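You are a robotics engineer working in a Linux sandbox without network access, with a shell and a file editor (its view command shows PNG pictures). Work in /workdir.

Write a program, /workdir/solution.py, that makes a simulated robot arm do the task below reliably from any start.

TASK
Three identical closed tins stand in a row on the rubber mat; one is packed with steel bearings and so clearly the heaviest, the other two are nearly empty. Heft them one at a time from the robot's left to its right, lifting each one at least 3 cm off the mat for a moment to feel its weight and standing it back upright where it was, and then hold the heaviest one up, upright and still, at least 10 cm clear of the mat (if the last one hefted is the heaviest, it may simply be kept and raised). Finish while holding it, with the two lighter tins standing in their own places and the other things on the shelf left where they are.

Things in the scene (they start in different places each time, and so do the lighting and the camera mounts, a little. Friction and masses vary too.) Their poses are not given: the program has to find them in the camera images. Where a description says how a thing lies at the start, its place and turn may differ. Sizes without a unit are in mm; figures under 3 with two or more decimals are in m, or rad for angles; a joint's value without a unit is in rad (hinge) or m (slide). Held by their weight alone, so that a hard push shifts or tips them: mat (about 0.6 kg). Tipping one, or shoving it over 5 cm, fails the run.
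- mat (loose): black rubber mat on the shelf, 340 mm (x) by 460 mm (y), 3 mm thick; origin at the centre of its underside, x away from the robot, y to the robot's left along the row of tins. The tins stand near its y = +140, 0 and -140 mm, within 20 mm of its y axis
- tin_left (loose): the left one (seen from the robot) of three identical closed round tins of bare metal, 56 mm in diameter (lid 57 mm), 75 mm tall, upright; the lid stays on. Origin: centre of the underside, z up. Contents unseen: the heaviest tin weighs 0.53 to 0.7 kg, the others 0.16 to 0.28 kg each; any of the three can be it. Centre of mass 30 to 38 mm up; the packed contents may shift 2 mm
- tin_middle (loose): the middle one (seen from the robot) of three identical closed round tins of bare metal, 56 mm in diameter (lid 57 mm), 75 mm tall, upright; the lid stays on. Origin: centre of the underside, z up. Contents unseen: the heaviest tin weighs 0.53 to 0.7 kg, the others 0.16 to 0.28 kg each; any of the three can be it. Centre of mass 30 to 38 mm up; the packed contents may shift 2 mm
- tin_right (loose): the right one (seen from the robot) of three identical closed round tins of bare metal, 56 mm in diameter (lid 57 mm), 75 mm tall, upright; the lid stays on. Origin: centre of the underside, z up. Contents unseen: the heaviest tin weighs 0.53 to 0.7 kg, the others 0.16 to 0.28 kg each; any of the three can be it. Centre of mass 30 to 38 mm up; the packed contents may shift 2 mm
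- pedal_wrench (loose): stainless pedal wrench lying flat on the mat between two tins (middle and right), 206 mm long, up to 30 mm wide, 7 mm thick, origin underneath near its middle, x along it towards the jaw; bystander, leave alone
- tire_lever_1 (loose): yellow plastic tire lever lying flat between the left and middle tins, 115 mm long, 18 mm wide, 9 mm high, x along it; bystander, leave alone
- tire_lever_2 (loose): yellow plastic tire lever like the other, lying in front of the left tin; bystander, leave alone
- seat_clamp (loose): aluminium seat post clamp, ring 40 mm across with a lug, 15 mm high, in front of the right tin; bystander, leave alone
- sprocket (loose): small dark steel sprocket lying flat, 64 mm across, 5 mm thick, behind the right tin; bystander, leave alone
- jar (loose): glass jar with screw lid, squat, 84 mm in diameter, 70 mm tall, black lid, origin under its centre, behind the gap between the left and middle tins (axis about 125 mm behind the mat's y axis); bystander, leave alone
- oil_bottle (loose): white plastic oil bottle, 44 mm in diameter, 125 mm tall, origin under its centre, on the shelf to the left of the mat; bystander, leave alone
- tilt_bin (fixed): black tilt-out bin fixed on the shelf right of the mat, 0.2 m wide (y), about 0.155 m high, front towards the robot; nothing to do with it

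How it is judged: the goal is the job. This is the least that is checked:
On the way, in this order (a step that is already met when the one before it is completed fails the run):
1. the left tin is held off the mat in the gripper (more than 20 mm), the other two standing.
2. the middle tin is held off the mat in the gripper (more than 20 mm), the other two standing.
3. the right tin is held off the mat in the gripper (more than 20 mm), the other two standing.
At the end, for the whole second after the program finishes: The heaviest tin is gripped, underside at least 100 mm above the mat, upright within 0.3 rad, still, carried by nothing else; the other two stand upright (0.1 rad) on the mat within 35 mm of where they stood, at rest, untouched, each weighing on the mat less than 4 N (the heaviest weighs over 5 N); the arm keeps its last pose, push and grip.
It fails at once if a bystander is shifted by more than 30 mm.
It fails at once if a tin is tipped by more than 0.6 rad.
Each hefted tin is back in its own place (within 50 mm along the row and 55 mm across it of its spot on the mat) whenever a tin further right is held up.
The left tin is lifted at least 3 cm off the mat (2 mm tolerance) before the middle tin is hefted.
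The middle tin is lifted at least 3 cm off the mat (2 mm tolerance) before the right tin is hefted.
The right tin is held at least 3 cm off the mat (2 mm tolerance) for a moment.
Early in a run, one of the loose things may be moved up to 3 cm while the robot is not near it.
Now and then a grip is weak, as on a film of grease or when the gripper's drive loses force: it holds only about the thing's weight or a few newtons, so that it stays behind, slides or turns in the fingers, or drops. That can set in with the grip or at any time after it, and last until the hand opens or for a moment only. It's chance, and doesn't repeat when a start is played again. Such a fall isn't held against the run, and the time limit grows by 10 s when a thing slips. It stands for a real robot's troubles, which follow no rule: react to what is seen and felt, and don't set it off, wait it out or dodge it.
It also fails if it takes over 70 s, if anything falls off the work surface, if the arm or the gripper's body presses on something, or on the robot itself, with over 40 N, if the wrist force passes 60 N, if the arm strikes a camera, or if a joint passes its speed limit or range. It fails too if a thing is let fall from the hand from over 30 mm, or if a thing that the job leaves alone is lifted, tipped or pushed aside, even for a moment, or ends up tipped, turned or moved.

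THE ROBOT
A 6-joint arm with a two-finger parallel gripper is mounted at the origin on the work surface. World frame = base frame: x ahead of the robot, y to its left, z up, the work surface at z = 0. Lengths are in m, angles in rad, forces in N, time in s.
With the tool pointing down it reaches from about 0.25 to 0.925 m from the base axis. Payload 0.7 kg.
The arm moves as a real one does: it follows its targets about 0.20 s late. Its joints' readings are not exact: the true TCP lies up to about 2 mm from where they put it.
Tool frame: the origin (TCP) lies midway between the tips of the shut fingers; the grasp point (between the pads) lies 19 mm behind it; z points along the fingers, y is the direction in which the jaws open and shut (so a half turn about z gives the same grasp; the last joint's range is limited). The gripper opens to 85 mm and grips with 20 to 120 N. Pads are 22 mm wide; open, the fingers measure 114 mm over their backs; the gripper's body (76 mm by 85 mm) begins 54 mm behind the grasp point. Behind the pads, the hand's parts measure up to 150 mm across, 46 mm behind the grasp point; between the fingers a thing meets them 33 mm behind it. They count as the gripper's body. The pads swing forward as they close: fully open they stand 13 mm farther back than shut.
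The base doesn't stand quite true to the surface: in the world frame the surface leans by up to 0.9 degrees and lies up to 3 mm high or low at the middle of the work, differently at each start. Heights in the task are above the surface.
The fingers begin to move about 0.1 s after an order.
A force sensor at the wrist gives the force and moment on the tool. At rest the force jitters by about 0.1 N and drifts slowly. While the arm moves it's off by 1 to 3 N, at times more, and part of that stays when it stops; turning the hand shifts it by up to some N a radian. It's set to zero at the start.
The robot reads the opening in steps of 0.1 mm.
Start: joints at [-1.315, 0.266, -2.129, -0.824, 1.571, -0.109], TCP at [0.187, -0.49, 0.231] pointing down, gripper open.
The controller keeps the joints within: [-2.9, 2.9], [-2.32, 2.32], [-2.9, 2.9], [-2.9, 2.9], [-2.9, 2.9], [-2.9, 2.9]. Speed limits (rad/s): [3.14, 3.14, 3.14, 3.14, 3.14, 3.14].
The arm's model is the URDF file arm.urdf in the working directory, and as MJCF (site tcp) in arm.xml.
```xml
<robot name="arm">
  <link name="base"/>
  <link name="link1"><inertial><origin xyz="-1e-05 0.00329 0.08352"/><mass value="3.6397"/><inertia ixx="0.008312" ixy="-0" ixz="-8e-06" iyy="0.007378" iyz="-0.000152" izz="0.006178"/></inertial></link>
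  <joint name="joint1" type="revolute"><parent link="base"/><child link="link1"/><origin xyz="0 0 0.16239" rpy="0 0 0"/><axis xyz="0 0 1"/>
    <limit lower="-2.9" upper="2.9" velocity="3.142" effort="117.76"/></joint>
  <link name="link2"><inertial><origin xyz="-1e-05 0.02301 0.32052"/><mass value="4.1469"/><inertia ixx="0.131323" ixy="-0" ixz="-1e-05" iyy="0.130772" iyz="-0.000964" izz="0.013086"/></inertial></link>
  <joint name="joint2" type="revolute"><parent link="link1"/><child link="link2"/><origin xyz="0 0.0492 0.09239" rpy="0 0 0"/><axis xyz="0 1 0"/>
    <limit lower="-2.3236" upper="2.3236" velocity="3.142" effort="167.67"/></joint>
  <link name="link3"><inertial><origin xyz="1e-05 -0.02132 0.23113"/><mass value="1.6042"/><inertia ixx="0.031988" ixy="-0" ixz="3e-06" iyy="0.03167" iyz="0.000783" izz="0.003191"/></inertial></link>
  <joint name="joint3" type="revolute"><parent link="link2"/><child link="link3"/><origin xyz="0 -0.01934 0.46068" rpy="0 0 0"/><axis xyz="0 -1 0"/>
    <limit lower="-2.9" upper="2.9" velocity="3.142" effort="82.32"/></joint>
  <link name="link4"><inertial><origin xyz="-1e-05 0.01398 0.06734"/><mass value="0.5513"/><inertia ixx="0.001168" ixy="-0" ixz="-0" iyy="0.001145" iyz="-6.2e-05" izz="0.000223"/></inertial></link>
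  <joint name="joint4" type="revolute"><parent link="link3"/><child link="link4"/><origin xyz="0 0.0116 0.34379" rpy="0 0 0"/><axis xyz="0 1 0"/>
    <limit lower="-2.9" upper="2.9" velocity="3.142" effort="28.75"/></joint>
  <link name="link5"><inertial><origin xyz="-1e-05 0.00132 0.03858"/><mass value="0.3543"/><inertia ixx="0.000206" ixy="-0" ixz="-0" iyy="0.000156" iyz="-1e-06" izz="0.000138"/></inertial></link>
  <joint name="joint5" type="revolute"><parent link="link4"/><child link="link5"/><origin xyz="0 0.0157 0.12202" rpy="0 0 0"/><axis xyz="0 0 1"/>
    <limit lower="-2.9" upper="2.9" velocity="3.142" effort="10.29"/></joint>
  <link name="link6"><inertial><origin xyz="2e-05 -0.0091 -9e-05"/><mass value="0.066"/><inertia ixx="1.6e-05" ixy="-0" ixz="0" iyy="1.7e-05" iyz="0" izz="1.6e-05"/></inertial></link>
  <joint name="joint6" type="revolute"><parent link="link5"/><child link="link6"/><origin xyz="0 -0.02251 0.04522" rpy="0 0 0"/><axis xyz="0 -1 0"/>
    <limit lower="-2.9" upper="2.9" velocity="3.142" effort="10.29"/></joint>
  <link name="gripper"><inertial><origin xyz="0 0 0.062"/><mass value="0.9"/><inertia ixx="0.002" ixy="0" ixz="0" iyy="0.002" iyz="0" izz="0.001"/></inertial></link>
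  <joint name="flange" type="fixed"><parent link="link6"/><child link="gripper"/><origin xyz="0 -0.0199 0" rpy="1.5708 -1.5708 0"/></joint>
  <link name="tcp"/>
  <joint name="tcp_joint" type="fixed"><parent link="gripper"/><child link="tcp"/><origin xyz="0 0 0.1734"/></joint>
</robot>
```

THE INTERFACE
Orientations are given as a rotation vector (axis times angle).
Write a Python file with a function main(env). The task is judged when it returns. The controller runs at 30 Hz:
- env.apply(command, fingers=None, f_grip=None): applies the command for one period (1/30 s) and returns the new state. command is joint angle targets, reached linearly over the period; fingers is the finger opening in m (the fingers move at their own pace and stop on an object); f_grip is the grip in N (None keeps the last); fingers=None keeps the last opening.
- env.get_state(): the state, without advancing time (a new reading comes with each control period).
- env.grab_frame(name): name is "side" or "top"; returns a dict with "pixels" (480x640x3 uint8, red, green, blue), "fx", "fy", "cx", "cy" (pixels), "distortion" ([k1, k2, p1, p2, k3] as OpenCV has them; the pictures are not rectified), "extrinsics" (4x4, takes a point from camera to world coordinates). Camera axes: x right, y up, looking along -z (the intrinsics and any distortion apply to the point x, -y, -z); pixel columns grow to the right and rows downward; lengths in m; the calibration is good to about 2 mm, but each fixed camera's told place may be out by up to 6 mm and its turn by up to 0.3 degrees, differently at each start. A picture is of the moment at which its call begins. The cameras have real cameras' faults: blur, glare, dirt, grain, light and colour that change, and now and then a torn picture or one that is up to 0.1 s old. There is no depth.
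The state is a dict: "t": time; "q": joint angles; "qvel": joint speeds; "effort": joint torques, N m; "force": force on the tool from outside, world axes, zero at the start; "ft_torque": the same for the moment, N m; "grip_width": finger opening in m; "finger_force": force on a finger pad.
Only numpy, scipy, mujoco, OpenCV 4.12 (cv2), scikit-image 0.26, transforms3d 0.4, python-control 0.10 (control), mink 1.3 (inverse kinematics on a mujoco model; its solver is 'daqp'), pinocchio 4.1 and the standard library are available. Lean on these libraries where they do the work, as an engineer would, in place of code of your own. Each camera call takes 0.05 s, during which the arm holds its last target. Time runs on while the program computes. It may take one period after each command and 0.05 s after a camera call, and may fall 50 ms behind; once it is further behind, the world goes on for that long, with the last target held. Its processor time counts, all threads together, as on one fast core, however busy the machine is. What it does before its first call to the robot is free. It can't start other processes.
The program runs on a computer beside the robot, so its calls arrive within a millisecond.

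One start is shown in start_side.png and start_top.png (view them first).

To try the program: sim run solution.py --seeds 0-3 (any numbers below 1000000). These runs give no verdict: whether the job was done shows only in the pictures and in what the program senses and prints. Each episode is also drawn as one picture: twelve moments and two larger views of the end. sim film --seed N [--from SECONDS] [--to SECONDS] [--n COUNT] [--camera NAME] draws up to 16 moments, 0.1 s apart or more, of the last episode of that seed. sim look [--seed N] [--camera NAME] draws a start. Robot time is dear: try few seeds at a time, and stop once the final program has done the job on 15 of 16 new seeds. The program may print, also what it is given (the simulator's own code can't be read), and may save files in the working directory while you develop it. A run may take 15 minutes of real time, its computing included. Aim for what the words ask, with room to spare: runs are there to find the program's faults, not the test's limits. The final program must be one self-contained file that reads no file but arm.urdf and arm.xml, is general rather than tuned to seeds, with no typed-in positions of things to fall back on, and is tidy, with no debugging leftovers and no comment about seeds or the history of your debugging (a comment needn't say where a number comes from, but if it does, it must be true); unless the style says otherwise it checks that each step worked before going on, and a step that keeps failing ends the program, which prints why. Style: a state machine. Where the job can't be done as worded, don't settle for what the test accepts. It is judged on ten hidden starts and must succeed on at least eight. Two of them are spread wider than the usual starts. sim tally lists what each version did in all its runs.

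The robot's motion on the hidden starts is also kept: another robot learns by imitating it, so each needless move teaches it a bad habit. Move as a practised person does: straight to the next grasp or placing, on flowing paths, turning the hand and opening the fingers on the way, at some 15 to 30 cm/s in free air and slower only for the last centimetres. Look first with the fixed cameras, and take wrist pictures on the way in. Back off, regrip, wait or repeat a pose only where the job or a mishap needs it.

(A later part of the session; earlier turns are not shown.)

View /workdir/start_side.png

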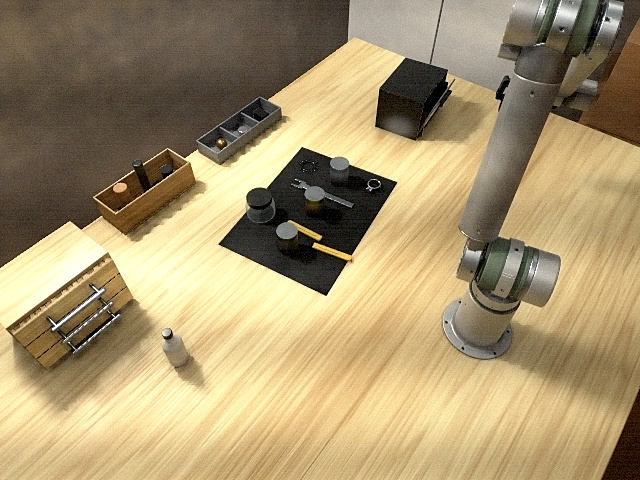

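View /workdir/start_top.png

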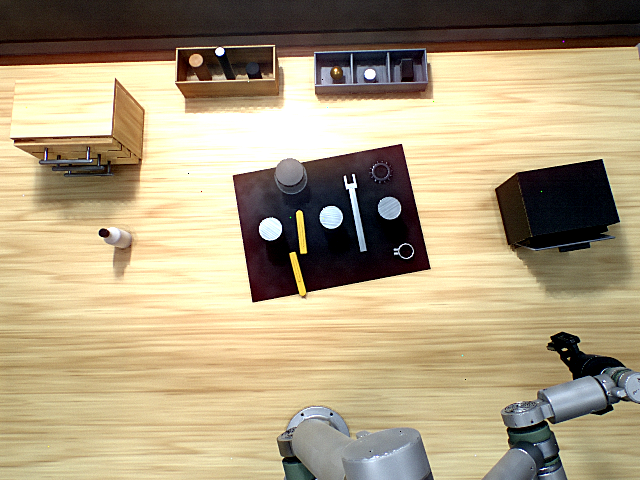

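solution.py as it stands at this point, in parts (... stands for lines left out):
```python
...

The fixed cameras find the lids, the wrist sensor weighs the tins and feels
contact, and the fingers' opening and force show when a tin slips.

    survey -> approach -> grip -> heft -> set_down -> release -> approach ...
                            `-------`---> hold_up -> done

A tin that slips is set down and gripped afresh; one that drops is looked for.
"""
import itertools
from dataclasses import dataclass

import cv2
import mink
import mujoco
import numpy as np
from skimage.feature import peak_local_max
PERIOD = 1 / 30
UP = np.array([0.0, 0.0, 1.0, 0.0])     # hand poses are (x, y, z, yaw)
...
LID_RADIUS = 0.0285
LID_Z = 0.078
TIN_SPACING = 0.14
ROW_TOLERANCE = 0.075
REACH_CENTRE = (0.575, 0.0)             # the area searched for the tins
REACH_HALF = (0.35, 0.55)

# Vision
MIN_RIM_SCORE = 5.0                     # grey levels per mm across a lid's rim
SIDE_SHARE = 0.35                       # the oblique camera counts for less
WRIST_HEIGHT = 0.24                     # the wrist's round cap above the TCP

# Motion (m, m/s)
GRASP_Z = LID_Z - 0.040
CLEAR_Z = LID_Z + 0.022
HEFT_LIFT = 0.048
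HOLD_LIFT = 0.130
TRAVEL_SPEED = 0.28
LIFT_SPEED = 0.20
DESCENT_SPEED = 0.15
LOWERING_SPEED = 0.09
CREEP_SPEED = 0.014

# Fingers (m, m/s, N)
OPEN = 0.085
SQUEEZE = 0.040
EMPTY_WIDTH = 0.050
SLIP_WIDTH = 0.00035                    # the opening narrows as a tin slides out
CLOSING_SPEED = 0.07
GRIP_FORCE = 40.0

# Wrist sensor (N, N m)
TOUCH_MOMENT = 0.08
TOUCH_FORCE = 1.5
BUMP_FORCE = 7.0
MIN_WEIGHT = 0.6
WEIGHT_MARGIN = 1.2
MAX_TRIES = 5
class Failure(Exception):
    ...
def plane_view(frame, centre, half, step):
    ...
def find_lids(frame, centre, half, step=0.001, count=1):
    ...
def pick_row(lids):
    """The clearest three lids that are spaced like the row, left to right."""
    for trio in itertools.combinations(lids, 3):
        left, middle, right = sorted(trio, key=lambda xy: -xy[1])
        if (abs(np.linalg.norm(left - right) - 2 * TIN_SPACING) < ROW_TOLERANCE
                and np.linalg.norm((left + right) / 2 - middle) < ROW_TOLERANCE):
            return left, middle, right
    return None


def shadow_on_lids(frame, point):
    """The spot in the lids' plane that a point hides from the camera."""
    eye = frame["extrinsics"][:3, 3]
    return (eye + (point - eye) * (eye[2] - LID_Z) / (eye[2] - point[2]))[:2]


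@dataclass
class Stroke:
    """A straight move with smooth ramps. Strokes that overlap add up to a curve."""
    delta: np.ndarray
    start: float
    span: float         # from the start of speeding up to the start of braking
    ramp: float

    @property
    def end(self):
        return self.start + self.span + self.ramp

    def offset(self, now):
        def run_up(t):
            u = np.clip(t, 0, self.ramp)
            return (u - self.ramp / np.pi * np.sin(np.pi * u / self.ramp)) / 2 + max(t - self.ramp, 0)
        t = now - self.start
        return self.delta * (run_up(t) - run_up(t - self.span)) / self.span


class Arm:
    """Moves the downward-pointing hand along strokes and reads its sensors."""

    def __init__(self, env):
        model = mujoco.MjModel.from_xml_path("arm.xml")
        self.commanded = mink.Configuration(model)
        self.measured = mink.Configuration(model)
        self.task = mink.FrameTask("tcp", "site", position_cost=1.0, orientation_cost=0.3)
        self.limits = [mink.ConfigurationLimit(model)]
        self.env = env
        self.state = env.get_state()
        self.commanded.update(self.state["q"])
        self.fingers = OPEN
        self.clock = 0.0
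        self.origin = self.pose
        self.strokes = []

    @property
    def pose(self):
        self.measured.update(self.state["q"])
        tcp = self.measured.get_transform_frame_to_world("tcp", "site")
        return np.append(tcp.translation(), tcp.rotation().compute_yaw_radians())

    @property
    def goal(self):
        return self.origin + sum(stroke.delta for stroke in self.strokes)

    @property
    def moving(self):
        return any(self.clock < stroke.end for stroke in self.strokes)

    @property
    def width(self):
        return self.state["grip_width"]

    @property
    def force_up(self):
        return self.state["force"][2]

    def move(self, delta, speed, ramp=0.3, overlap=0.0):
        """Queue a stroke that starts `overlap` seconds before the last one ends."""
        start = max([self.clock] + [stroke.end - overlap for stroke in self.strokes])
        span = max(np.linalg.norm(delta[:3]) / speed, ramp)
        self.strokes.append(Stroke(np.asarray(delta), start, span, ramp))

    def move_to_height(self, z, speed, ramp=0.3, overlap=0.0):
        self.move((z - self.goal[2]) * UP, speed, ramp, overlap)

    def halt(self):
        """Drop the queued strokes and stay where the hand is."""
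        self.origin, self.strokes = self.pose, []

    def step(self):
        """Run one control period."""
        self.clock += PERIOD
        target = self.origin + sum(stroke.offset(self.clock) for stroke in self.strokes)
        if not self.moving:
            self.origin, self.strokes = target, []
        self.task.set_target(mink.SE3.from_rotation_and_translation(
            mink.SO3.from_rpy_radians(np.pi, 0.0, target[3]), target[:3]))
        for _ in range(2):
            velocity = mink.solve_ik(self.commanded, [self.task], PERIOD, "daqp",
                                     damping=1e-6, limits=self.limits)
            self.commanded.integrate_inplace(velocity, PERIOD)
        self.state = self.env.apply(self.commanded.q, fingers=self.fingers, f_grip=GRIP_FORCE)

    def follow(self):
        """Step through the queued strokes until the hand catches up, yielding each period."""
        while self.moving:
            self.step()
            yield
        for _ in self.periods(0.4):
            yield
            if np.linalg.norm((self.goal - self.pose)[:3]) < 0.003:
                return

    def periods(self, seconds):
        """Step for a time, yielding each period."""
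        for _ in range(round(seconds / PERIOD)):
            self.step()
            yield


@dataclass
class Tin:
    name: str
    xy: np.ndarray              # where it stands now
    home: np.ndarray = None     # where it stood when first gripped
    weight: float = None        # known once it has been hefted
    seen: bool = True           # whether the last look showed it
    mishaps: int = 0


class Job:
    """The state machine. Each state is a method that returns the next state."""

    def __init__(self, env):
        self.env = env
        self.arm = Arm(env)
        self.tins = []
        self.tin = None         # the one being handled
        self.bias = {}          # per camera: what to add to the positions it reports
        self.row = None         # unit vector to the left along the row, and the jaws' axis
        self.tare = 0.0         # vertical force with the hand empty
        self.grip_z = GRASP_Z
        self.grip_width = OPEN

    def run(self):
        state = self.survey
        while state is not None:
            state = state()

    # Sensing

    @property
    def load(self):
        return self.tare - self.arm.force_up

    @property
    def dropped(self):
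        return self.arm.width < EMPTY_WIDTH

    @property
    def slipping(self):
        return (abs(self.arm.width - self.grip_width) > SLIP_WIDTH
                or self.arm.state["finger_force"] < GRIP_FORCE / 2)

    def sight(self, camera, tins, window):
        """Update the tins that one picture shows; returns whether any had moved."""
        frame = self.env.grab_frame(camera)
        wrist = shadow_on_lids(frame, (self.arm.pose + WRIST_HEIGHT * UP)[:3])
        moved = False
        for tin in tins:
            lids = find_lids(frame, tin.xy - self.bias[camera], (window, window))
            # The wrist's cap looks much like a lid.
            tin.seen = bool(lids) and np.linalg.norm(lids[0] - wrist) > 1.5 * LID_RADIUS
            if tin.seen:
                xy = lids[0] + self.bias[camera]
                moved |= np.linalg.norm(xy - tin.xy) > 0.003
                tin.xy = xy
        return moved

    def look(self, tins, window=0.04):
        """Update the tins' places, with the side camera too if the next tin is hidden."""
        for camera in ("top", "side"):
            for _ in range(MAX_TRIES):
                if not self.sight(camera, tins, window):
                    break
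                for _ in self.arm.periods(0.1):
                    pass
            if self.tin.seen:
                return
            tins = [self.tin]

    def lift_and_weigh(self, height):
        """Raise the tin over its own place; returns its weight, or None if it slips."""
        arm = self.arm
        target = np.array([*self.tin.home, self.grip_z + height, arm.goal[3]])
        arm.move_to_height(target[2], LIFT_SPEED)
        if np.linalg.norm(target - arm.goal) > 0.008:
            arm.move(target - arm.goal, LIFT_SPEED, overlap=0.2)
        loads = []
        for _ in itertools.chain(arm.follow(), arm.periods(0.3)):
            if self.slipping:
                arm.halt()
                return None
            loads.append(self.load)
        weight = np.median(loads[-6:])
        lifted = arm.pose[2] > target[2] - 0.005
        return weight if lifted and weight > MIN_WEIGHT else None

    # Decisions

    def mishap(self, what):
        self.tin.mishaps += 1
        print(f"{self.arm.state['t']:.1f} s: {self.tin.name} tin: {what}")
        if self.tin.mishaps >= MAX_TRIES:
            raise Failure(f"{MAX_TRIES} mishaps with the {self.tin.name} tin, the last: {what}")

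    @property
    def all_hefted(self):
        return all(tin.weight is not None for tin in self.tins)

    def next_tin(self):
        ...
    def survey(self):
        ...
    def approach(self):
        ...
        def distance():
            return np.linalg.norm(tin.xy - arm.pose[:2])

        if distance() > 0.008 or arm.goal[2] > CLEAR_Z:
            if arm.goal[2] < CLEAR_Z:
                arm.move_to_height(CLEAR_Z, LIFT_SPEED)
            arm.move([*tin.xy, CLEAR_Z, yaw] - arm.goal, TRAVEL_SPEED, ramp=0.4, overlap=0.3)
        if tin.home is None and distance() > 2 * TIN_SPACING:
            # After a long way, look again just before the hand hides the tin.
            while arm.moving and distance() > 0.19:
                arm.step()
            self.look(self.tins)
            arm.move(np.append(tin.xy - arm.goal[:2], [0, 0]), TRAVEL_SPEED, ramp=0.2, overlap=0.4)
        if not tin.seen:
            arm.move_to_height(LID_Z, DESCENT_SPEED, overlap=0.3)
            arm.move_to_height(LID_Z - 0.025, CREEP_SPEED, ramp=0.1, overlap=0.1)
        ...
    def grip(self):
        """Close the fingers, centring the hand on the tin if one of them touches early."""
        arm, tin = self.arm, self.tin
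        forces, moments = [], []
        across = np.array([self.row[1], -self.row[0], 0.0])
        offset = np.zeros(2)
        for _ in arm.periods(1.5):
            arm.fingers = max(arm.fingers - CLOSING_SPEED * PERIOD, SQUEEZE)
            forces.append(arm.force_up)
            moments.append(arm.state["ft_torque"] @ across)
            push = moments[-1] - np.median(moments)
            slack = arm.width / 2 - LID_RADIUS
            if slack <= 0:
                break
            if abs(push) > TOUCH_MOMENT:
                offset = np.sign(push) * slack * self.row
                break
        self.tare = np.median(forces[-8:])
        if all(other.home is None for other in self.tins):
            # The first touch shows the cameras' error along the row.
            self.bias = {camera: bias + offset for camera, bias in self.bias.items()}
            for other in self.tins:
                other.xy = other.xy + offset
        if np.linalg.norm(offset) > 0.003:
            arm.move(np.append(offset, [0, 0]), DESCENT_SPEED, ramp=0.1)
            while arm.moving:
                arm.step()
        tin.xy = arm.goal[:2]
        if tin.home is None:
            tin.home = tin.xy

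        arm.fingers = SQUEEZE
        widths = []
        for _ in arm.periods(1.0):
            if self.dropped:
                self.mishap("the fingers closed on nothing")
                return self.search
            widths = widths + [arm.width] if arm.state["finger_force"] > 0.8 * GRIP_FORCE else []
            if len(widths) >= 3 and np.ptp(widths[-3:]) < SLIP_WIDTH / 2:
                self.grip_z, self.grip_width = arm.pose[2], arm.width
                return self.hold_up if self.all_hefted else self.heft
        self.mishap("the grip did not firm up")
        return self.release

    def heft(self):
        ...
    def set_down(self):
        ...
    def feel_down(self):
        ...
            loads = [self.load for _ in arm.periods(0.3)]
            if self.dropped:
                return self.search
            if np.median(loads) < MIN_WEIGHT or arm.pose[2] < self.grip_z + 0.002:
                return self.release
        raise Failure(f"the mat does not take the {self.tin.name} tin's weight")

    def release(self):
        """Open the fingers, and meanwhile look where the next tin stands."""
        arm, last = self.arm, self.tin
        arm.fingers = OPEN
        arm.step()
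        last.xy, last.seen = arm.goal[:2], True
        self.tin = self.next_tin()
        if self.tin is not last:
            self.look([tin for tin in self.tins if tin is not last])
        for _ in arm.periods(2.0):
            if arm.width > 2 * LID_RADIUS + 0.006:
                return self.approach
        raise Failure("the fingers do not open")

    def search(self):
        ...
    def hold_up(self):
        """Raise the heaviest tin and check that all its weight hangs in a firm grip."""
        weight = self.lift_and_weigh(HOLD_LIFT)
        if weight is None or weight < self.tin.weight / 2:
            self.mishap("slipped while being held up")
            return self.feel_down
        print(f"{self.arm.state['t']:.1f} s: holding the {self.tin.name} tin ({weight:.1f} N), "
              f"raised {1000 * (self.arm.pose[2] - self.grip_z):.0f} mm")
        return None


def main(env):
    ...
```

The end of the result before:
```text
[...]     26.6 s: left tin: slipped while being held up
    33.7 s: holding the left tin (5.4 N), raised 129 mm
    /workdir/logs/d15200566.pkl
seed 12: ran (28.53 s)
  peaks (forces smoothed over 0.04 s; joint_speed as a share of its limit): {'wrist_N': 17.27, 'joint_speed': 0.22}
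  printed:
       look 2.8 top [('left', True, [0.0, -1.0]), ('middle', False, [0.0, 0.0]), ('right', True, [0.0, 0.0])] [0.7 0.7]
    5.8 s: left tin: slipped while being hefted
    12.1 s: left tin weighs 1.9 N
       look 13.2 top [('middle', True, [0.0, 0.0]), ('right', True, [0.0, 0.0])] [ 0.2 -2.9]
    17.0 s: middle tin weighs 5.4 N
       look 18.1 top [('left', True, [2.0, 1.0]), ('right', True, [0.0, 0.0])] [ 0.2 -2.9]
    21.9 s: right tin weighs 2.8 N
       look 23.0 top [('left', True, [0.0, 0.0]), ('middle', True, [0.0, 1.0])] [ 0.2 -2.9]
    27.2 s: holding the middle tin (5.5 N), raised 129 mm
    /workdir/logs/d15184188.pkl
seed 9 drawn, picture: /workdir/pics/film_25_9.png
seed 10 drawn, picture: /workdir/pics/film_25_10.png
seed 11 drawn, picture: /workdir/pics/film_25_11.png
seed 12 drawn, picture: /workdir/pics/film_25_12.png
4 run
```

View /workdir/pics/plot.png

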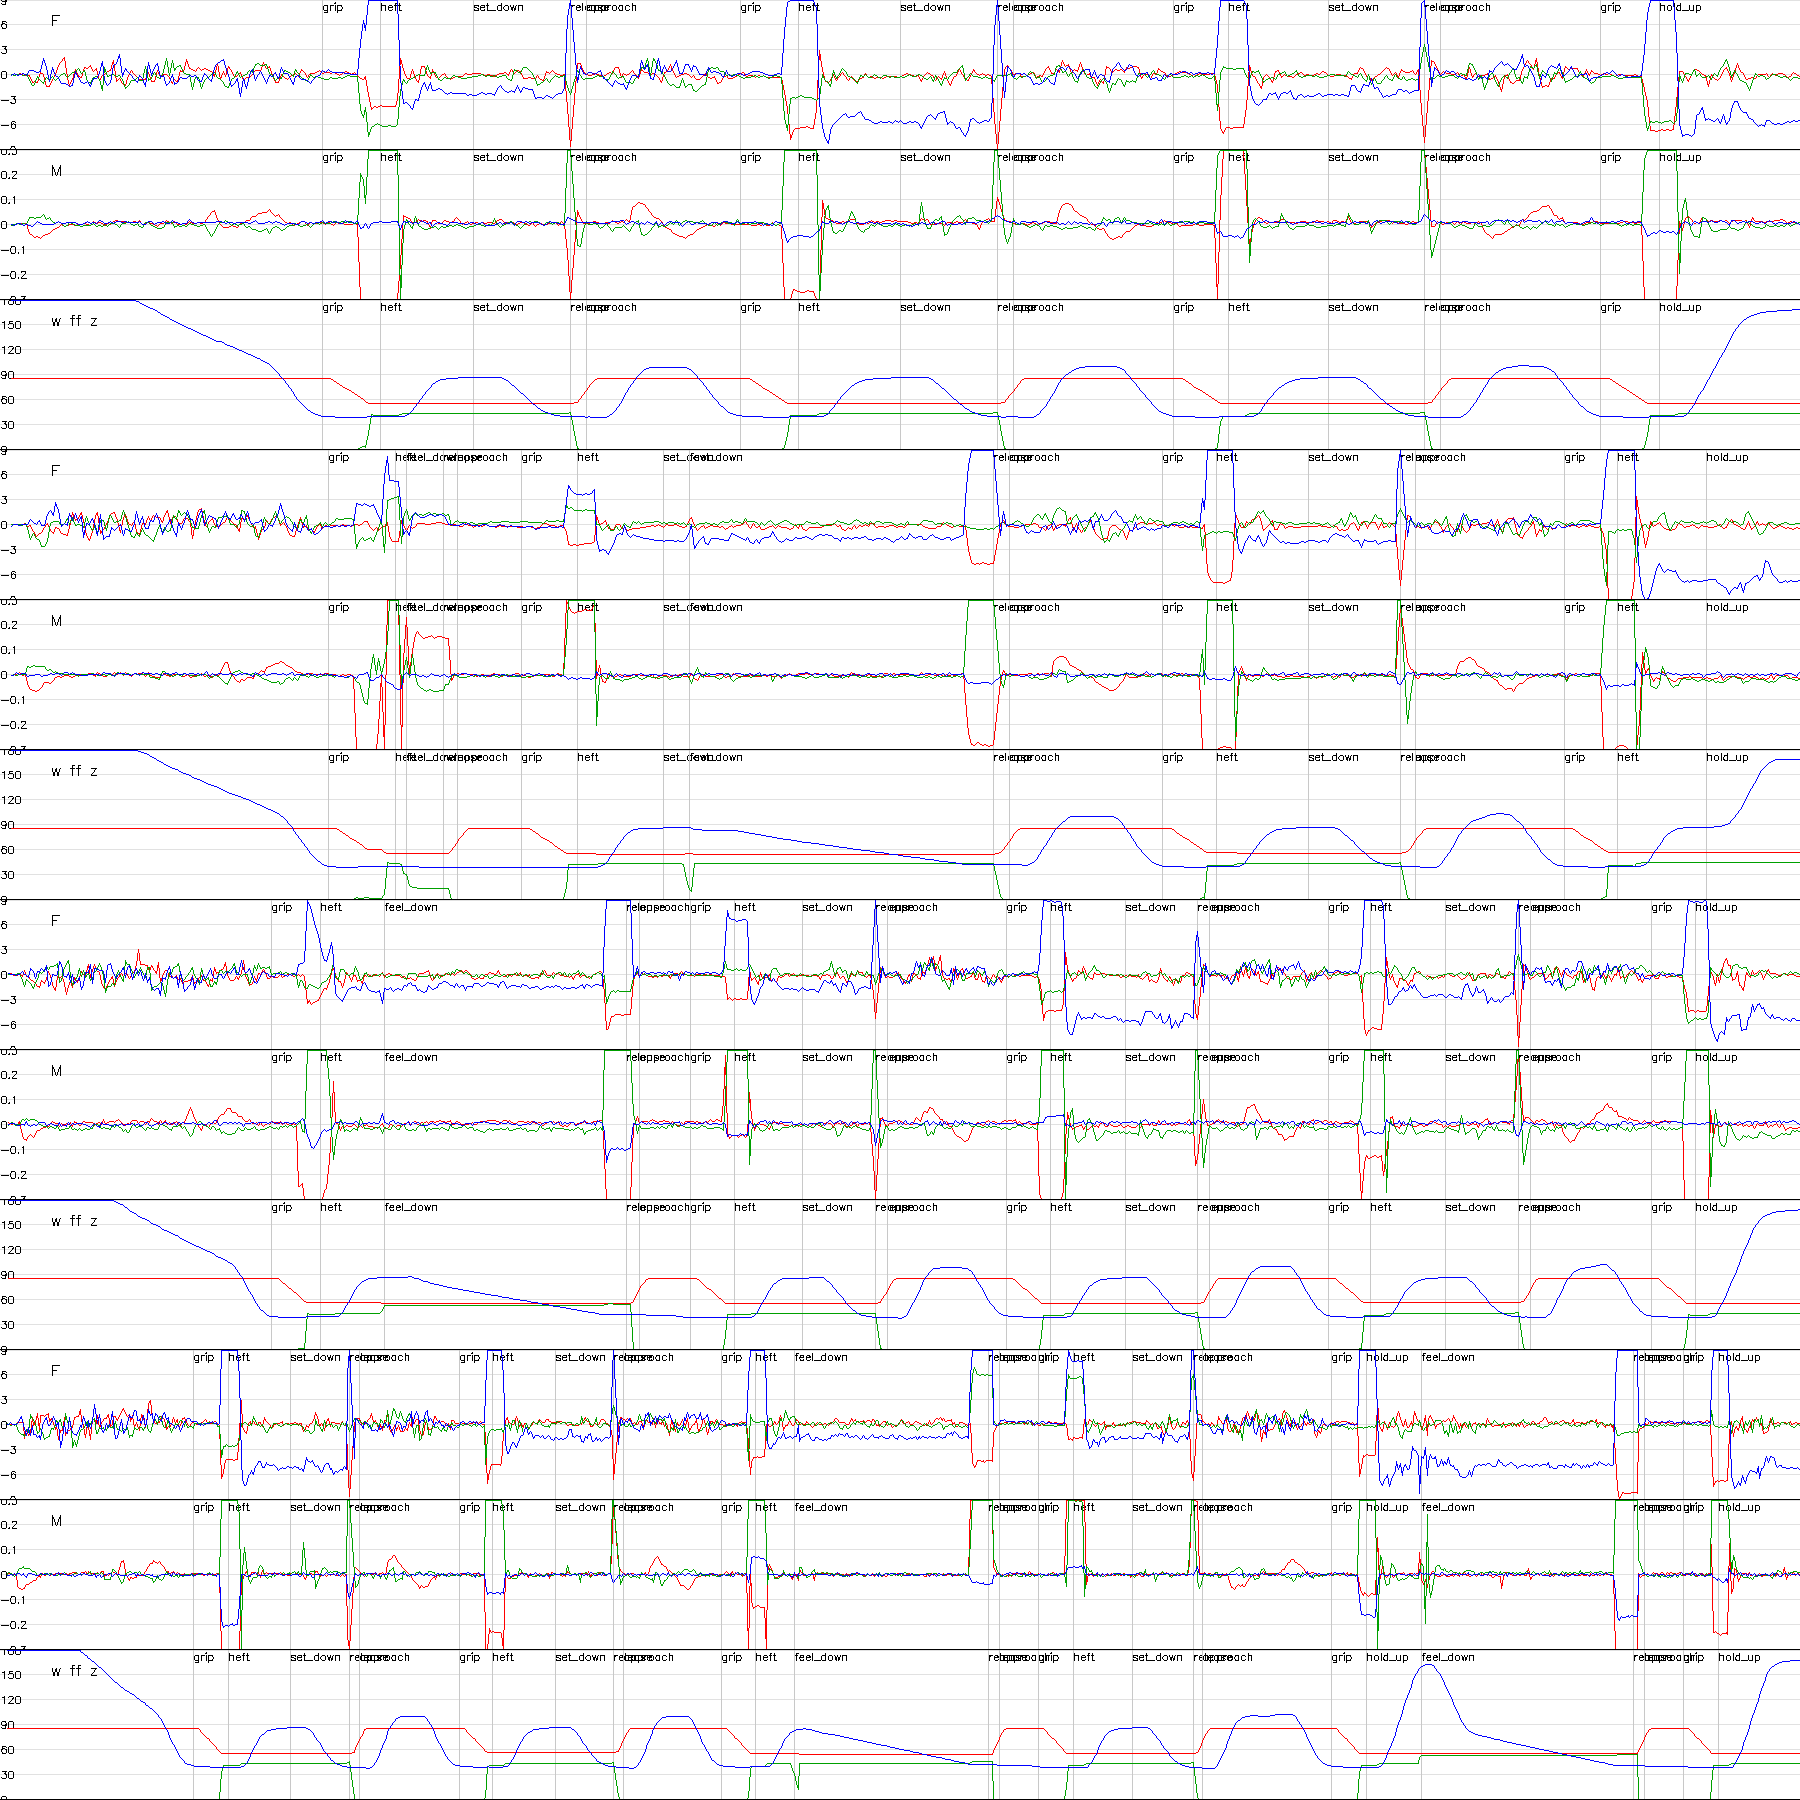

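```bash
cd /workdir; cat > ev.py <<'E'
import pickle,sys,numpy as np
np.set_printoptions(precision=1,suppress=True,linewidth=200)
for f in sys.argv[1:]:
    log=pickle.load(open(f,'rb'))[0]
    for i in range(1,len(log)):
        if log[i]['tag']=='feel_down'!=log[i-1]['tag']:
            print(f)
            j=i
            while j<len(log) and log[j]['tag']=='feel_down': j+=1
            for l in log[i-7:i+9]+[log[j-1]]: print('  %.2f'%l['t'],l['tag'],'%.1f %.1f'%(l['cmd'][2]*1000,l['tcp'][2]*1000),l['force'],'%.1f %.1f'%(l['grip_width']*1000,l['finger_force']))
E
python3 ev.py logs/d*; python3 - <<'E'
import pickle,glob,numpy as np
np.set_printoptions(precision=1,suppress=True,linewidth=200)
for f in sorted(glob.glob('/workdir/logs/d*')):
    log=pickle.load(open(f,'rb'))[0]
    for i in range(1,len(log)):
        if log[i]['tag']=='grip'!=log[i-1]['tag']:
            j=i
            while log[j]['tcp'][2]<0.072 and i-j<40: j-=1
            print('entry err',(log[j]['tcp']-log[i]['cmd'])[:2]*1000,end='  ')
        if log[i-1]['tag']=='release'!=log[i]['tag']:
            j=i
            while log[j]['tcp'][2]<0.072 and j-i<30: j+=1
            print('exit',(log[j]['tcp']-log[i]['tcp'])[:2]*1000)
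    print()
log=pickle.load(open('/workdir/logs/d15169381.pkl','rb'))[0]
for l in log:
    if 3.6<l['t']<4.5: print('%.2f'%l['t'],l['tag'],l['force'],l['ft_torque']*1000,'%.1f %.1f'%(l['grip_width']*1000,l['finger_force']))
E
```

```text
logs/d15173916.pkl
  4.62 grip 38.0 39.4 [0.2 2.9 8.2] 55.0 43.5
  4.65 grip 38.0 39.4 [-1.3  3.1  5.3] 55.0 43.1
  4.68 grip 38.0 39.4 [-2.   3.2  5.3] 55.0 43.0
  4.72 heft 38.1 39.4 [-2.   3.2  5.2] 55.0 43.1
  4.75 heft 38.4 39.4 [-2.1  3.4  5.2] 55.0 43.1
  4.78 heft 39.4 39.4 [ 0.4 -2.3  1.4] 54.7 41.4
  4.82 heft 41.2 39.3 [-0.1  0.8 -1.3] 54.6 30.4
  4.85 feel_down 39.3 39.3 [-0.7  1.8 -0.7] 54.6 30.2
  4.88 feel_down 39.0 39.2 [-0.1  0.5 -1.3] 55.0 16.8
  4.92 feel_down 38.6 39.1 [-0.5  1.1  1. ] 55.1 13.8
  4.95 feel_down 38.1 38.9 [-0.3  1.3  1.4] 55.2 13.3
  4.98 feel_down 38.9 38.8 [0.2 1.1 1.2] 55.2 13.1
  5.02 feel_down 38.9 38.6 [0.1 1.2 0.9] 55.2 13.0
  5.05 feel_down 38.9 38.5 [0.1 1.1 0.9] 55.2 13.0
  5.08 feel_down 38.9 38.4 [0.  1.4 1. ] 55.2 13.0
  5.12 feel_down 38.9 38.3 [0.  1.5 1.2] 55.2 13.0
  5.25 feel_down 38.9 38.2 [0.2 1.2 1.2] 55.2 12.9
logs/d15173916.pkl
  7.98 set_down 85.6 86.0 [-0.1  0.2 -2. ] 54.2 42.4
  8.02 set_down 84.6 86.0 [-0.1  0.2 -2. ] 54.2 42.4
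  8.05 set_down 83.1 86.0 [ 0.   0.1 -2.1] 54.2 42.4
  8.08 set_down 81.1 86.0 [-0.1  0.2 -2. ] 54.2 42.4
  8.12 set_down 78.6 86.0 [-0.2  0.  -2. ] 54.2 42.3
  8.15 set_down 75.8 86.0 [-0.3  0.2 -2.1] 54.2 42.3
  8.18 set_down 72.9 86.1 [-0.2 -0.2 -1.7] 54.7 23.9
  8.22 feel_down 86.1 86.0 [ 0.6  0.1 -0.9] 55.2 11.9
  8.25 feel_down 86.1 85.1 [ 0.9 -0.1  0. ] 55.4 9.3
  8.28 feel_down 85.9 83.7 [-0.1 -0.3 -2.9] 54.2 42.4
  8.32 feel_down 85.6 83.4 [-0.7 -0.1 -2.3] 54.2 42.4
  8.35 feel_down 85.2 83.4 [-0.4  0.1 -1.8] 54.2 42.4
  8.38 feel_down 84.6 83.2 [-0.1  0.2 -1.4] 54.2 42.4
  8.42 feel_down 83.8 82.8 [-0.5  0.3 -2.3] 54.2 42.4
  8.45 feel_down 83.0 82.6 [-0.3  0.1 -2.5] 54.2 42.4
  8.48 feel_down 82.1 82.5 [-0.2  0.  -1.7] 54.2 42.4
  11.82 feel_down 41.9 41.8 [-4.7 -0.5  9.5] 54.2 43.2
logs/d15184188.pkl
  5.58 heft 86.9 84.9 [-0.  -0.3 -1.8] 55.7 42.7
  5.62 heft 86.9 85.4 [-0.3 -0.2 -2. ] 55.7 42.7
  5.65 heft 86.9 85.6 [-0.2 -0.  -2.1] 55.7 42.7
  5.68 heft 86.9 85.7 [-0.  -0.1 -2.2] 55.7 42.7
  5.72 heft 86.9 85.8 [-0.1 -0.1 -2.1] 55.7 42.7
  5.75 heft 86.9 85.9 [-0.2 -0.  -1.9] 55.7 42.7
  5.78 heft 86.9 85.9 [ 0.3  0.1 -3.5] 54.4 46.6
  5.82 feel_down 85.9 86.0 [-0.3 -0.1 -1.7] 54.4 52.8
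  5.85 feel_down 85.9 86.0 [-0.  -0.4 -1.8] 54.4 52.9
  5.88 feel_down 85.7 86.0 [ 0.1 -0.3 -1.8] 54.4 52.9
  5.92 feel_down 85.4 86.0 [-0.  -0.2 -1.6] 54.4 52.9
  5.95 feel_down 85.0 86.0 [-0.1 -0.1 -2. ] 54.4 52.9
  5.98 feel_down 84.4 86.0 [-0.1 -0.  -1.8] 54.4 52.9
  6.02 feel_down 83.7 86.0 [-0.1  0.  -1.7] 54.4 52.9
  6.05 feel_down 82.8 86.0 [-0.2  0.  -1.8] 54.4 52.9
  6.08 feel_down 82.0 86.1 [-0.3 -0.1 -2. ] 54.4 52.9
  9.45 feel_down 41.3 41.3 [-4.9 -2.   9.1] 54.4 54.3
logs/d15200566.pkl
  14.65 heft 86.4 65.0 [ 0.2  0.4 -1.3] 55.2 42.6
  14.68 heft 86.8 69.1 [-0.8  0.5 -0.9] 55.2 42.6
  14.72 heft 86.8 72.8 [-0.2  1.6 -1.7] 55.2 42.6
  14.75 heft 86.8 75.9 [-0.1  1.  -1.6] 55.2 42.6
  14.78 heft 86.8 78.3 [ 0.4  0.5 -1.5] 55.2 42.6
  14.82 heft 86.8 80.2 [ 0.3  0.8 -1.4] 55.2 42.6
  14.85 heft 86.8 81.7 [-0.2  1.  -1.7] 54.6 35.5
  14.88 feel_down 81.7 82.7 [-0.   1.  -1.5] 54.5 31.0
  14.92 feel_down 81.7 83.5 [ 0.6  0.2 -1.4] 54.9 18.7
  14.95 feel_down 81.6 83.9 [ 0.4 -0.1 -0.1] 55.2 11.6
  14.98 feel_down 81.5 83.9 [ 0.1  0.3 -2.1] 54.2 43.3
  15.02 feel_down 81.2 84.3 [ 0.1  0.1 -1.6] 54.2 43.3
  15.05 feel_down 81.0 84.7 [ 0.  -0.1 -1.4] 54.2 43.3
  15.08 feel_down 80.6 84.8 [ 0.  -0.1 -1.3] 54.2 43.3
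  15.12 feel_down 80.3 84.5 [ 0.3 -0.  -1.2] 54.2 43.3
  15.15 feel_down 79.8 84.1 [ 0.1 -0.  -1.1] 54.2 43.3
  18.48 feel_down 41.8 41.7 [-4.4  6.  16.5] 54.2 45.0
logs/d15200566.pkl
  26.40 hold_up 165.6 130.2 [-0.3 -0.9 -5.4] 55.2 43.5
  26.43 hold_up 167.4 136.4 [ 0.4 -0.9 -3.7] 55.2 43.5
  26.47 hold_up 168.2 142.1 [-0.2 -0.3 -2.7] 55.2 43.5
  26.50 hold_up 168.5 147.3 [ 1.5  0.2 -3.1] 55.2 43.5
  26.53 hold_up 168.5 151.6 [ 0.9 -0.1 -3.2] 55.2 43.5
  26.57 hold_up 168.5 155.1 [ 0.3 -0.2 -3.8] 55.2 43.5
  26.60 hold_up 168.5 157.9 [ 0.5  0.5 -8.3] 54.4 49.6
  26.63 feel_down 157.8 159.7 [-0.6 -0.4 -3.8] 54.4 52.1
  26.67 feel_down 157.5 161.3 [-0.1 -0.8 -4.2] 54.4 52.1
  26.70 feel_down 156.6 162.1 [ 1.1 -0.4 -2.8] 54.4 52.1
  26.73 feel_down 154.9 162.1 [-1.4 -0.2 -6.2] 54.4 52.1
  26.77 feel_down 152.4 162.6 [ 0.7  0.3 -4.5] 54.4 52.1
  26.80 feel_down 149.1 162.6 [ 1.1 -0.1 -3.6] 54.4 52.1
  26.83 feel_down 145.0 161.6 [ 0.5  0.1 -4.2] 54.4 52.1
  26.87 feel_down 140.3 159.8 [ 0.1  0.1 -4.2] 54.4 52.1
  26.90 feel_down 135.4 157.4 [-0.5  0.5 -3.8] 54.4 52.1
  30.57 feel_down 40.6 40.5 [-8.3 -1.  15.8] 54.4 54.1
entry err [-1.6 -1.2]  exit [-3.2 -0.2]
entry err [1.8 1.7]  exit [-2.2  0.4]
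entry err [2.7 1.2]  exit [-2.3  1.2]
entry err [ 2.7 -2. ]  
entry err [-1.3 -1.3]  exit [0.8 0.1]
entry err [0.4 0.2]  exit [-3.6 -0.6]
entry err [1.1 1.5]  exit [-2.9  0.3]
entry err [-0.1  1.6]  
entry err [-1.4 -1.6]  exit [-0.7 -0.2]
entry err [-0.1 -0. ]  exit [-3.2 -1.7]
entry err [1.4 0.5]  exit [-3.1 -0.1]
entry err [1.7 1.3]  exit [-2.4  0.5]
entry err [ 0.8 -1.7]  
entry err [-0.7 -1.4]  exit [-2.1 -0.2]
entry err [2.8 2.2]  exit [-2.1  0.2]
entry err [2.8 0.4]  exit [ 0.4 -0.4]
entry err [-0.2  0. ]  exit [-0.6  0.4]
entry err [ 0.8 -2.6]  exit [0.2 0.1]
entry err [-0.3  0. ]  
3.62 approach [ 0.3 -0.2 -0.3] [2.3 9.4 8.7] 85.0 0.0
3.65 approach [ 0.4 -0.3 -0.1] [6.9 0.6 8.6] 85.0 0.0
3.68 grip [ 0.1 -0.5  0.4] [ 8.6  8.1 16.5] 85.0 0.0
3.72 grip [ 0.2 -0.6  0.3] [0.8 2.2 4.9] 85.0 0.0
3.75 grip [ 0.3 -0.7  0.6] [ 9.3  5.8 11.3] 85.0 0.0
3.78 grip [ 0.1 -0.4  0.3] [ 2.5  2.8 10.9] 85.0 0.0
3.82 grip [ 0.2 -0.5  0.3] [-3.4 10.5  9.1] 83.0 0.0
3.85 grip [ 0.1 -0.5  0.2] [ 6.2  8.4 10.4] 80.7 0.0
3.88 grip [-0.2 -0.3  0.2] [2.6 8.4 5.2] 78.4 0.0
3.92 grip [ 0.1 -0.4  0.2] [ 3.5 10.1  5.4] 76.0 0.0
3.95 grip [ 0.3 -0.2  0.1] [-1.7  9.5 14.8] 73.7 0.0
3.98 grip [ 0.3 -0.1  0.1] [ 0.  12.5  8.6] 71.3 0.0
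4.02 grip [ 0.  -0.3  0.1] [ 0.9  8.1 13.5] 69.0 0.0
4.05 grip [ 0.2 -0.2 -0. ] [5.7 5.9 4. ] 66.7 0.0
4.08 grip [-0.1 -0.2  0. ] [ 1.   3.2 16.1] 64.3 0.0
4.12 grip [-0.5 -4.2  3.8] [-775.7  206.8  -15.7] 62.0 2.1
4.15 grip [-0.6 -5.3  6.5] [-1074.1   178.1   -13.4] 59.8 2.9
4.18 grip [-0.3 -4.   5.3] [-790.8   83.4    5.2] 57.4 2.1
4.22 grip [-2.4 -7.5 11.7] [-1527.2   400.3   -17.9] 55.2 18.4
4.25 grip [-4.2 -6.4 12.6] [-1233.3   772.1     4.3] 54.9 41.2
4.28 grip [-3.9 -6.2 11.2] [-1131.7   740.3     7.2] 54.9 41.0
4.32 grip [-3.9 -6.  11.2] [-1123.7   740.6     7.3] 54.9 41.0
4.35 heft [-3.8 -6.1 11.3] [-1120.3   742.2    11.8] 54.9 41.0
4.38 heft [-3.8 -6.3 11.5] [-1116.    741.2     7.2] 54.9 41.0
4.42 heft [-3.9 -6.3 11.5] [-1126.1   745.6     6.8] 54.9 41.0
4.45 heft [-3.8 -6.2 11.5] [-1123.3   747.9     7.9] 54.9 41.0
4.48 heft [-3.8 -6.3 11.6] [-1121.4   748.     10.9] 54.9 41.0
```

```bash
cd /workdir; python3 - <<'E'
import pickle,glob,numpy as np,itertools
for f in sorted(glob.glob('/workdir/logs/d*')):
    log=pickle.load(open(f,'rb'))[0]
    for k,g in itertools.groupby(log,lambda l:l['tag'] in('heft','set_down','hold_up')):
        g=list(g)
        if k: print('%.1f/%.1f/%.1f'%(g[0]['grip_width']*1000,np.ptp([l['grip_width'] for l in g])*1000,np.ptp([l['finger_force'] for l in g])),end='  ')
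    print()
s=open('solution.py').read()
def rep(a,b):
    global s
    assert s.count(a)==1,a
    s=s.replace(a,b)
def between(a,b,new):
    global s
    i=s.index(a); j=s.index(b,i); s=s[:i]+new+s[j:]
rep("A tin that slips is set down and gripped afresh; one that drops is looked for.",
"If a tin slips the hand stops; unless the grip firms up again, the tin is set down\nby feel and gripped afresh. A tin that has left the fingers is searched for.")
rep("LID_Z - 0.040","LID_Z - 0.042")
rep("HEFT_LIFT = 0.048\nHOLD_LIFT = 0.130\n","HEFT_LIFT = 0.048\nMIN_HEFT = 0.035\nHOLD_LIFT = 0.140\n")
rep("CREEP_SPEED = 0.014\n","FEELING_SPEED = 0.022\nLANDING_SPEED = 0.014\n")
rep("SLIP_WIDTH = 0.00035                    # the opening narrows as a tin slides out\n",
"FINGERTIP_WIDTH = 0.05375               # the opening narrows as a tin slides out\nSLIP_WIDTH = 0.00025\nSLIP_FORCE = 5.0\n")
rep("        self.grip_width = OPEN\n","        self.grip_width = OPEN\n        self.grip_force = 0.0\n        self.weighed_z = None   # hand height at which the held tin was weighed\n")
rep("""or self.arm.state["finger_force"] < GRIP_FORCE / 2)""","""or abs(self.arm.pad_force - self.grip_force) > SLIP_FORCE)

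    def grip_firms_up(self, periods):
        \"\"\"Whether the fingers come to hold the tin deep, hard and steady for some periods.\"\"\"
        arm = self.arm
        widths = []
        for _ in arm.periods(0.8):
            if arm.width < FINGERTIP_WIDTH:
                break
            widths = widths + [arm.width] if arm.pad_force > 0.8 * GRIP_FORCE else []
            if len(widths) >= periods and np.ptp(widths[-periods:]) < SLIP_WIDTH / 2:
                self.grip_width, self.grip_force = arm.width, arm.pad_force
                return True
        return False""")
rep("""    @property
    def force_up""","""    @property
    def pad_force(self):
        return self.state["finger_force"]

    @property
    def force_up""")
between("    def lift_and_weigh","    # Decisions",'''    def lift_and_weigh(self, height):
        """Raise the tin over its own place; returns its weight, or None if the grip fails."""
        arm = self.arm
        target = np.array([*self.tin.home, self.grip_z + height, arm.goal[3]])
        for _ in range(2):
            arm.move_to_height(target[2], LIFT_SPEED)
            if np.linalg.norm((target - arm.goal)[:2]) > 0.008:
                arm.move(target - arm.goal, LIFT_SPEED, overlap=0.2)
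            loads = []
            for _ in itertools.chain(arm.follow(), arm.periods(0.3)):
                if self.slipping:
                    break
                loads.append(self.load)
            else:
                weight, self.weighed_z = np.median(loads[-6:]), arm.pose[2]
                lifted = self.weighed_z > target[2] - 0.005
                return weight if lifted and weight > MIN_WEIGHT else None
            arm.halt()
            self.report("slips on the way up")
            if not self.grip_firms_up(periods=9):
                break
        return None

''')
rep('''    def mishap(self, what):
        self.tin.mishaps += 1
        print(f"{self.arm.state['t']:.1f} s: {self.tin.name} tin: {what}")
''','''    def report(self, what):
        print(f"{self.arm.state['t']:.1f} s, {self.tin.name} tin: {what}")

    def mishap(self, what):
        self.tin.mishaps += 1
        self.report(what)
''')
rep("LID_Z - 0.025, CREEP_SPEED","LID_Z - 0.025, FEELING_SPEED")
rep("""        offset = np.zeros(2)
        for _""","""        offset = np.zeros(2)
        slack = arm.width / 2 - LID_RADIUS
        for _""")
rep("""            slack = arm.width / 2 - LID_RADIUS
            if slack <= 0:
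                break
            if abs(push) > TOUCH_MOMENT:
                offset = np.sign(push) * slack * self.row
                break
""","""            if abs(push) > TOUCH_MOMENT:
                offset = np.sign(push) * slack * self.row
                break
            slack = arm.width / 2 - LID_RADIUS
            if slack <= 0:
                break
""")
rep("np.linalg.norm(offset) > 0.003","np.linalg.norm(offset) > 0.004")
between("        widths = []\n        for _ in arm.periods(1.0):","    def release",'''        if self.grip_firms_up(periods=3):
            self.grip_z = arm.pose[2]
            return self.hold_up if self.all_hefted else self.heft
        self.mishap("no firm grip")
        return self.search if self.dropped else self.release

    def heft(self):
        """Lift the tin for a moment and feel its weight."""
        tin = self.tin
        tin.weight = self.lift_and_weigh(HEFT_LIFT)
        if tin.weight is None:
            self.mishap("the grip failed in the heft")
            return self.feel_down
        self.report(f"weighs {tin.weight:.1f} N")
        return self.hold_up if self.next_tin() is tin and self.all_hefted else self.set_down

    def set_down(self):
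        """Lower a firmly held tin to the height it came from, until the mat carries it."""
        arm = self.arm
        if self.slid:
            return self.feel_down
        landing_z = self.grip_z + 0.004
        arm.move_to_height(landing_z, LOWERING_SPEED)
        arm.move_to_height(self.grip_z - 0.003, LANDING_SPEED, ramp=0.1, overlap=0.25)
        for _ in arm.follow():
            if arm.pose[2] < landing_z:
                if self.load < -TOUCH_FORCE:
                    arm.halt()
                    return self.release
            elif self.slipping or self.load < -BUMP_FORCE:
                arm.halt()
                self.report("slips on the way down")
                break
        return self.feel_down

    def feel_down(self):
        """Lower a tin that may hang low in the fingers, slowly from where it could touch."""
        arm = self.arm
        for _ in range(MAX_TRIES):
            if arm.goal[2] > LID_Z + 0.01:
                arm.move_to_height(LID_Z, DESCENT_SPEED)
            arm.move_to_height(self.grip_z - 0.003, FEELING_SPEED, ramp=0.1, overlap=0.1)
            for _ in arm.follow():
                if self.dropped or (self.load < -TOUCH_FORCE and arm.pose[2] < LID_Z):
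                    arm.halt()
                    break
            loads = [self.load for _ in arm.periods(0.3)]
            if self.dropped:
                self.report("has left the fingers")
                return self.search
            if np.median(loads) < MIN_WEIGHT or arm.pose[2] < self.grip_z + 0.002:
                if self.hefted_z is not None and self.hefted_z - arm.pose[2] < MIN_HEFT:
                    self.tin.weight = None
                    self.mishap("hung too low for the heft to count")
                return self.release
        raise Failure(f"the mat does not take the {self.tin.name} tin's weight")

''')
rep("        self.weighed_z = None   # hand height at which the held tin was weighed\n","        self.slid = False       # whether the tin has slipped on the way up in this grip\n        self.hefted_z = None    # the hand's height in this grip's heft\n")
rep("""                weight, self.weighed_z = np.median(loads[-6:]), arm.pose[2]
                lifted = self.weighed_z > target[2] - 0.005
""","""                weight = np.median(loads[-6:])
                lifted = arm.pose[2] > target[2] - 0.005
""")
rep("""            self.report("slips on the way up")
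""","""            self.slid = True
            self.report("slips on the way up")
""")
rep("            self.grip_z = arm.pose[2]\n","            self.grip_z, self.slid, self.hefted_z = arm.pose[2], False, None\n")
rep("""        self.report(f"weighs""","""        self.hefted_z = self.arm.pose[2]
        self.report(f"weighs""")
rep("""                self.report("has left the fingers")
""","""                self.report("has left the fingers")
                if self.slid and self.hefted_z is not None:
                    self.tin.weight = None      # there is no telling how high it was
""")
rep("""        self.mishap("no firm grip")
        return self.search if self.dropped else self.release
""","""        self.mishap("no firm grip")
        arm.wait(0.1)
        return self.search if self.dropped else self.release
""")
rep("""            self.step()
            yield


@dataclass
class Tin""","""            self.step()
            yield

    def wait(self, seconds):
        for _ in self.periods(seconds):
            pass


@dataclass
class Tin""")
rep("""                for _ in self.arm.periods(0.1):
                    pass
""","""                self.arm.wait(0.1)
""")
rep('self.mishap("slipped while being held up")','self.mishap("the grip failed in the final lift")')
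between("""        print(f"{self.arm.state['t']:.1f} s: holding""","        return None\n\n\ndef main","""        self.report(f"held up, {weight:.1f} N, hand raised {self.arm.pose[2] - self.grip_z:.3f} m")
""")
open('solution.py','w').write(s)
E
cat solution.py tail.txt > dev.py; mkdir -p old; mv logs/* old; sim run dev.py --seeds 20-25 | grep -v drawn
```

```text
54.9/0.1/2.4  54.7/0.0/3.9  55.4/0.1/4.0  54.7/0.0/2.8  
55.0/0.4/12.7  54.4/0.5/18.5  55.6/0.1/3.5  55.8/0.1/4.2  
55.8/1.5/4.9  54.7/0.0/1.5  54.6/0.1/3.3  55.7/0.1/3.3  54.6/0.1/2.4  
55.4/0.1/4.7  55.8/0.1/3.5  55.4/0.7/7.1  54.4/0.0/2.8  55.2/0.9/9.3  54.7/0.1/2.5  
seed 20: ran (17.75 s)
  peaks (forces smoothed over 0.04 s; joint_speed as a share of its limit): {'wrist_N': 19.22, 'joint_speed': 0.23}
  printed:
       look 2.3 top [('left', True, [0.0, 0.0]), ('middle', True, [1.0, 0.0]), ('right', True, [0.0, 0.0])] [2.1 0.4]
    5.5 s, left tin: weighs 2.4 N
       look 6.6 top [('middle', True, [0.0, 0.0]), ('right', True, [0.0, 0.0])] [2.1 4. ]
    10.3 s, middle tin: weighs 2.2 N
       look 11.4 top [('left', True, [0.0, 1.0]), ('right', True, [0.0, 0.0])] [2.1 4. ]
    15.2 s, right tin: weighs 5.9 N
    16.4 s, right tin: held up, 6.0 N, hand raised 0.139 m
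    /workdir/logs/d16500821.pkl
seed 21: ran (18.32 s)
  peaks (forces smoothed over 0.04 s; joint_speed as a share of its limit): {'wrist_N': 22.46, 'joint_speed': 0.21}
  printed:
       look 2.7 top [('left', True, [0.0, 0.0]), ('middle', False, [0.0, 0.0]), ('right', True, [0.0, 0.0])] [-5.3 -1.1]
    5.9 s, left tin: weighs 2.1 N
       look 7.0 top [('middle', True, [0.0, 0.0]), ('right', True, [0.0, 0.0])] [-6.8 -8.1]
    10.9 s, middle tin: weighs 2.0 N
       look 12.0 top [('left', True, [0.0, 0.0]), ('right', True, [0.0, 0.0])] [-6.8 -8.1]
    15.8 s, right tin: weighs 6.6 N
    17.0 s, right tin: held up, 6.8 N, hand raised 0.139 m
    /workdir/logs/d16502921.pkl
seed 22: ran (22.23 s)
  peaks (forces smoothed over 0.04 s; joint_speed as a share of its limit): {'wrist_N': 19.2, 'joint_speed': 0.24}
  printed:
       look 2.3 top [('left', True, [0.0, 0.0]), ('middle', True, [0.0, 0.0]), ('right', True, [0.0, 0.0])] [-1.1  1.4]
    5.5 s, left tin: weighs 2.3 N
       look 6.6 top [('middle', True, [0.0, -0.0]), ('right', True, [1.0, 0.0])] [-1.   1.2]
    10.5 s, middle tin: weighs 6.4 N
       look 11.7 top [('left', True, [0.0, 0.0]), ('right', True, [0.0, 0.0])] [-1.   1.2]
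    15.4 s, right tin: weighs 2.4 N
       look 16.6 top [('left', True, [0.0, 0.0]), ('middle', True, [0.0, -0.0])] [-1.   1.2]
    20.9 s, middle tin: held up, 6.3 N, hand raised 0.139 m
    /workdir/logs/d16507284.pkl
seed 23: ran (24.9 s)
  peaks (forces smoothed over 0.04 s; joint_speed as a share of its limit): {'wrist_N': 20.57, 'joint_speed': 0.23}
  printed:
       look 2.6 top [('left', True, [0.0, 0.0]), ('middle', False, [0.0, 0.0]), ('right', True, [0.0, 0.0])] [-1.8  1.8]
    4.7 s, left tin: slips on the way up
    6.0 s, left tin: weighs 6.9 N
       look 8.8 top [('middle', True, [0.0, 0.0]), ('right', True, [0.0, 0.0])] [-1.   4.1]
    12.7 s, middle tin: weighs 2.4 N
       look 13.8 top [('left', True, [-1.0, 1.0]), ('right', True, [0.0, 0.0])] [-1.   4.1]
    17.6 s, right tin: weighs 1.8 N
       look 18.8 top [('left', True, [0.0, 0.0]), ('middle', True, [0.0, 1.0])] [-1.   4.1]
    23.6 s, left tin: held up, 6.9 N, hand raised 0.139 m
    /workdir/logs/d16514704.pkl
seed 24: ran (18.15 s)
  peaks (forces smoothed over 0.04 s; joint_speed as a share of its limit): {'wrist_N': 22.14, 'joint_speed': 0.24}
  printed:
       look 2.5 top [('left', True, [0.0, 0.0]), ('middle', True, [0.0, 0.0]), ('right', True, [0.0, 0.0])] [ 2.8 -4.9]
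    5.8 s, left tin: weighs 2.3 N
       look 6.9 top [('middle', True, [0.0, -1.0]), ('right', True, [0.0, 0.0])] [ 3.  -9.7]
    10.7 s, middle tin: weighs 2.1 N
       look 11.8 top [('left', True, [0.0, 0.0]), ('right', True, [0.0, 0.0])] [ 3.  -9.7]
    15.7 s, right tin: weighs 5.7 N
    16.9 s, right tin: held up, 5.8 N, hand raised 0.139 m
    /workdir/logs/d16532694.pkl
seed 25: ran (25.17 s)
  peaks (forces smoothed over 0.04 s; joint_speed as a share of its limit): {'wrist_N': 18.31, 'joint_speed': 0.27}
  printed:
       look 2.4 top [('left', True, [0.0, 0.0]), ('middle', False, [0.0, 0.0]), ('right', True, [0.0, 0.0])] [1.4 1. ]
    4.5 s, left tin: slips on the way up
    5.3 s, left tin: the grip failed in the heft
    8.5 s, left tin: weighs 2.7 N
       look 9.6 top [('middle', True, [0.0, 0.0]), ('right', True, [0.0, 0.0])] [ 1.4 -0.3]
    13.5 s, middle tin: weighs 5.5 N
       look 14.6 top [('left', True, [1.0, -1.0]), ('right', True, [0.0, 0.0])] [ 1.4 -0.3]
    18.4 s, right tin: weighs 2.0 N
       look 19.6 top [('left', True, [0.0, 0.0]), ('middle', True, [0.0, 0.0])] [ 1.4 -0.3]
    23.9 s, middle tin: held up, 5.5 N, hand raised 0.139 m
    /workdir/logs/d16551014.pkl
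6 run
```

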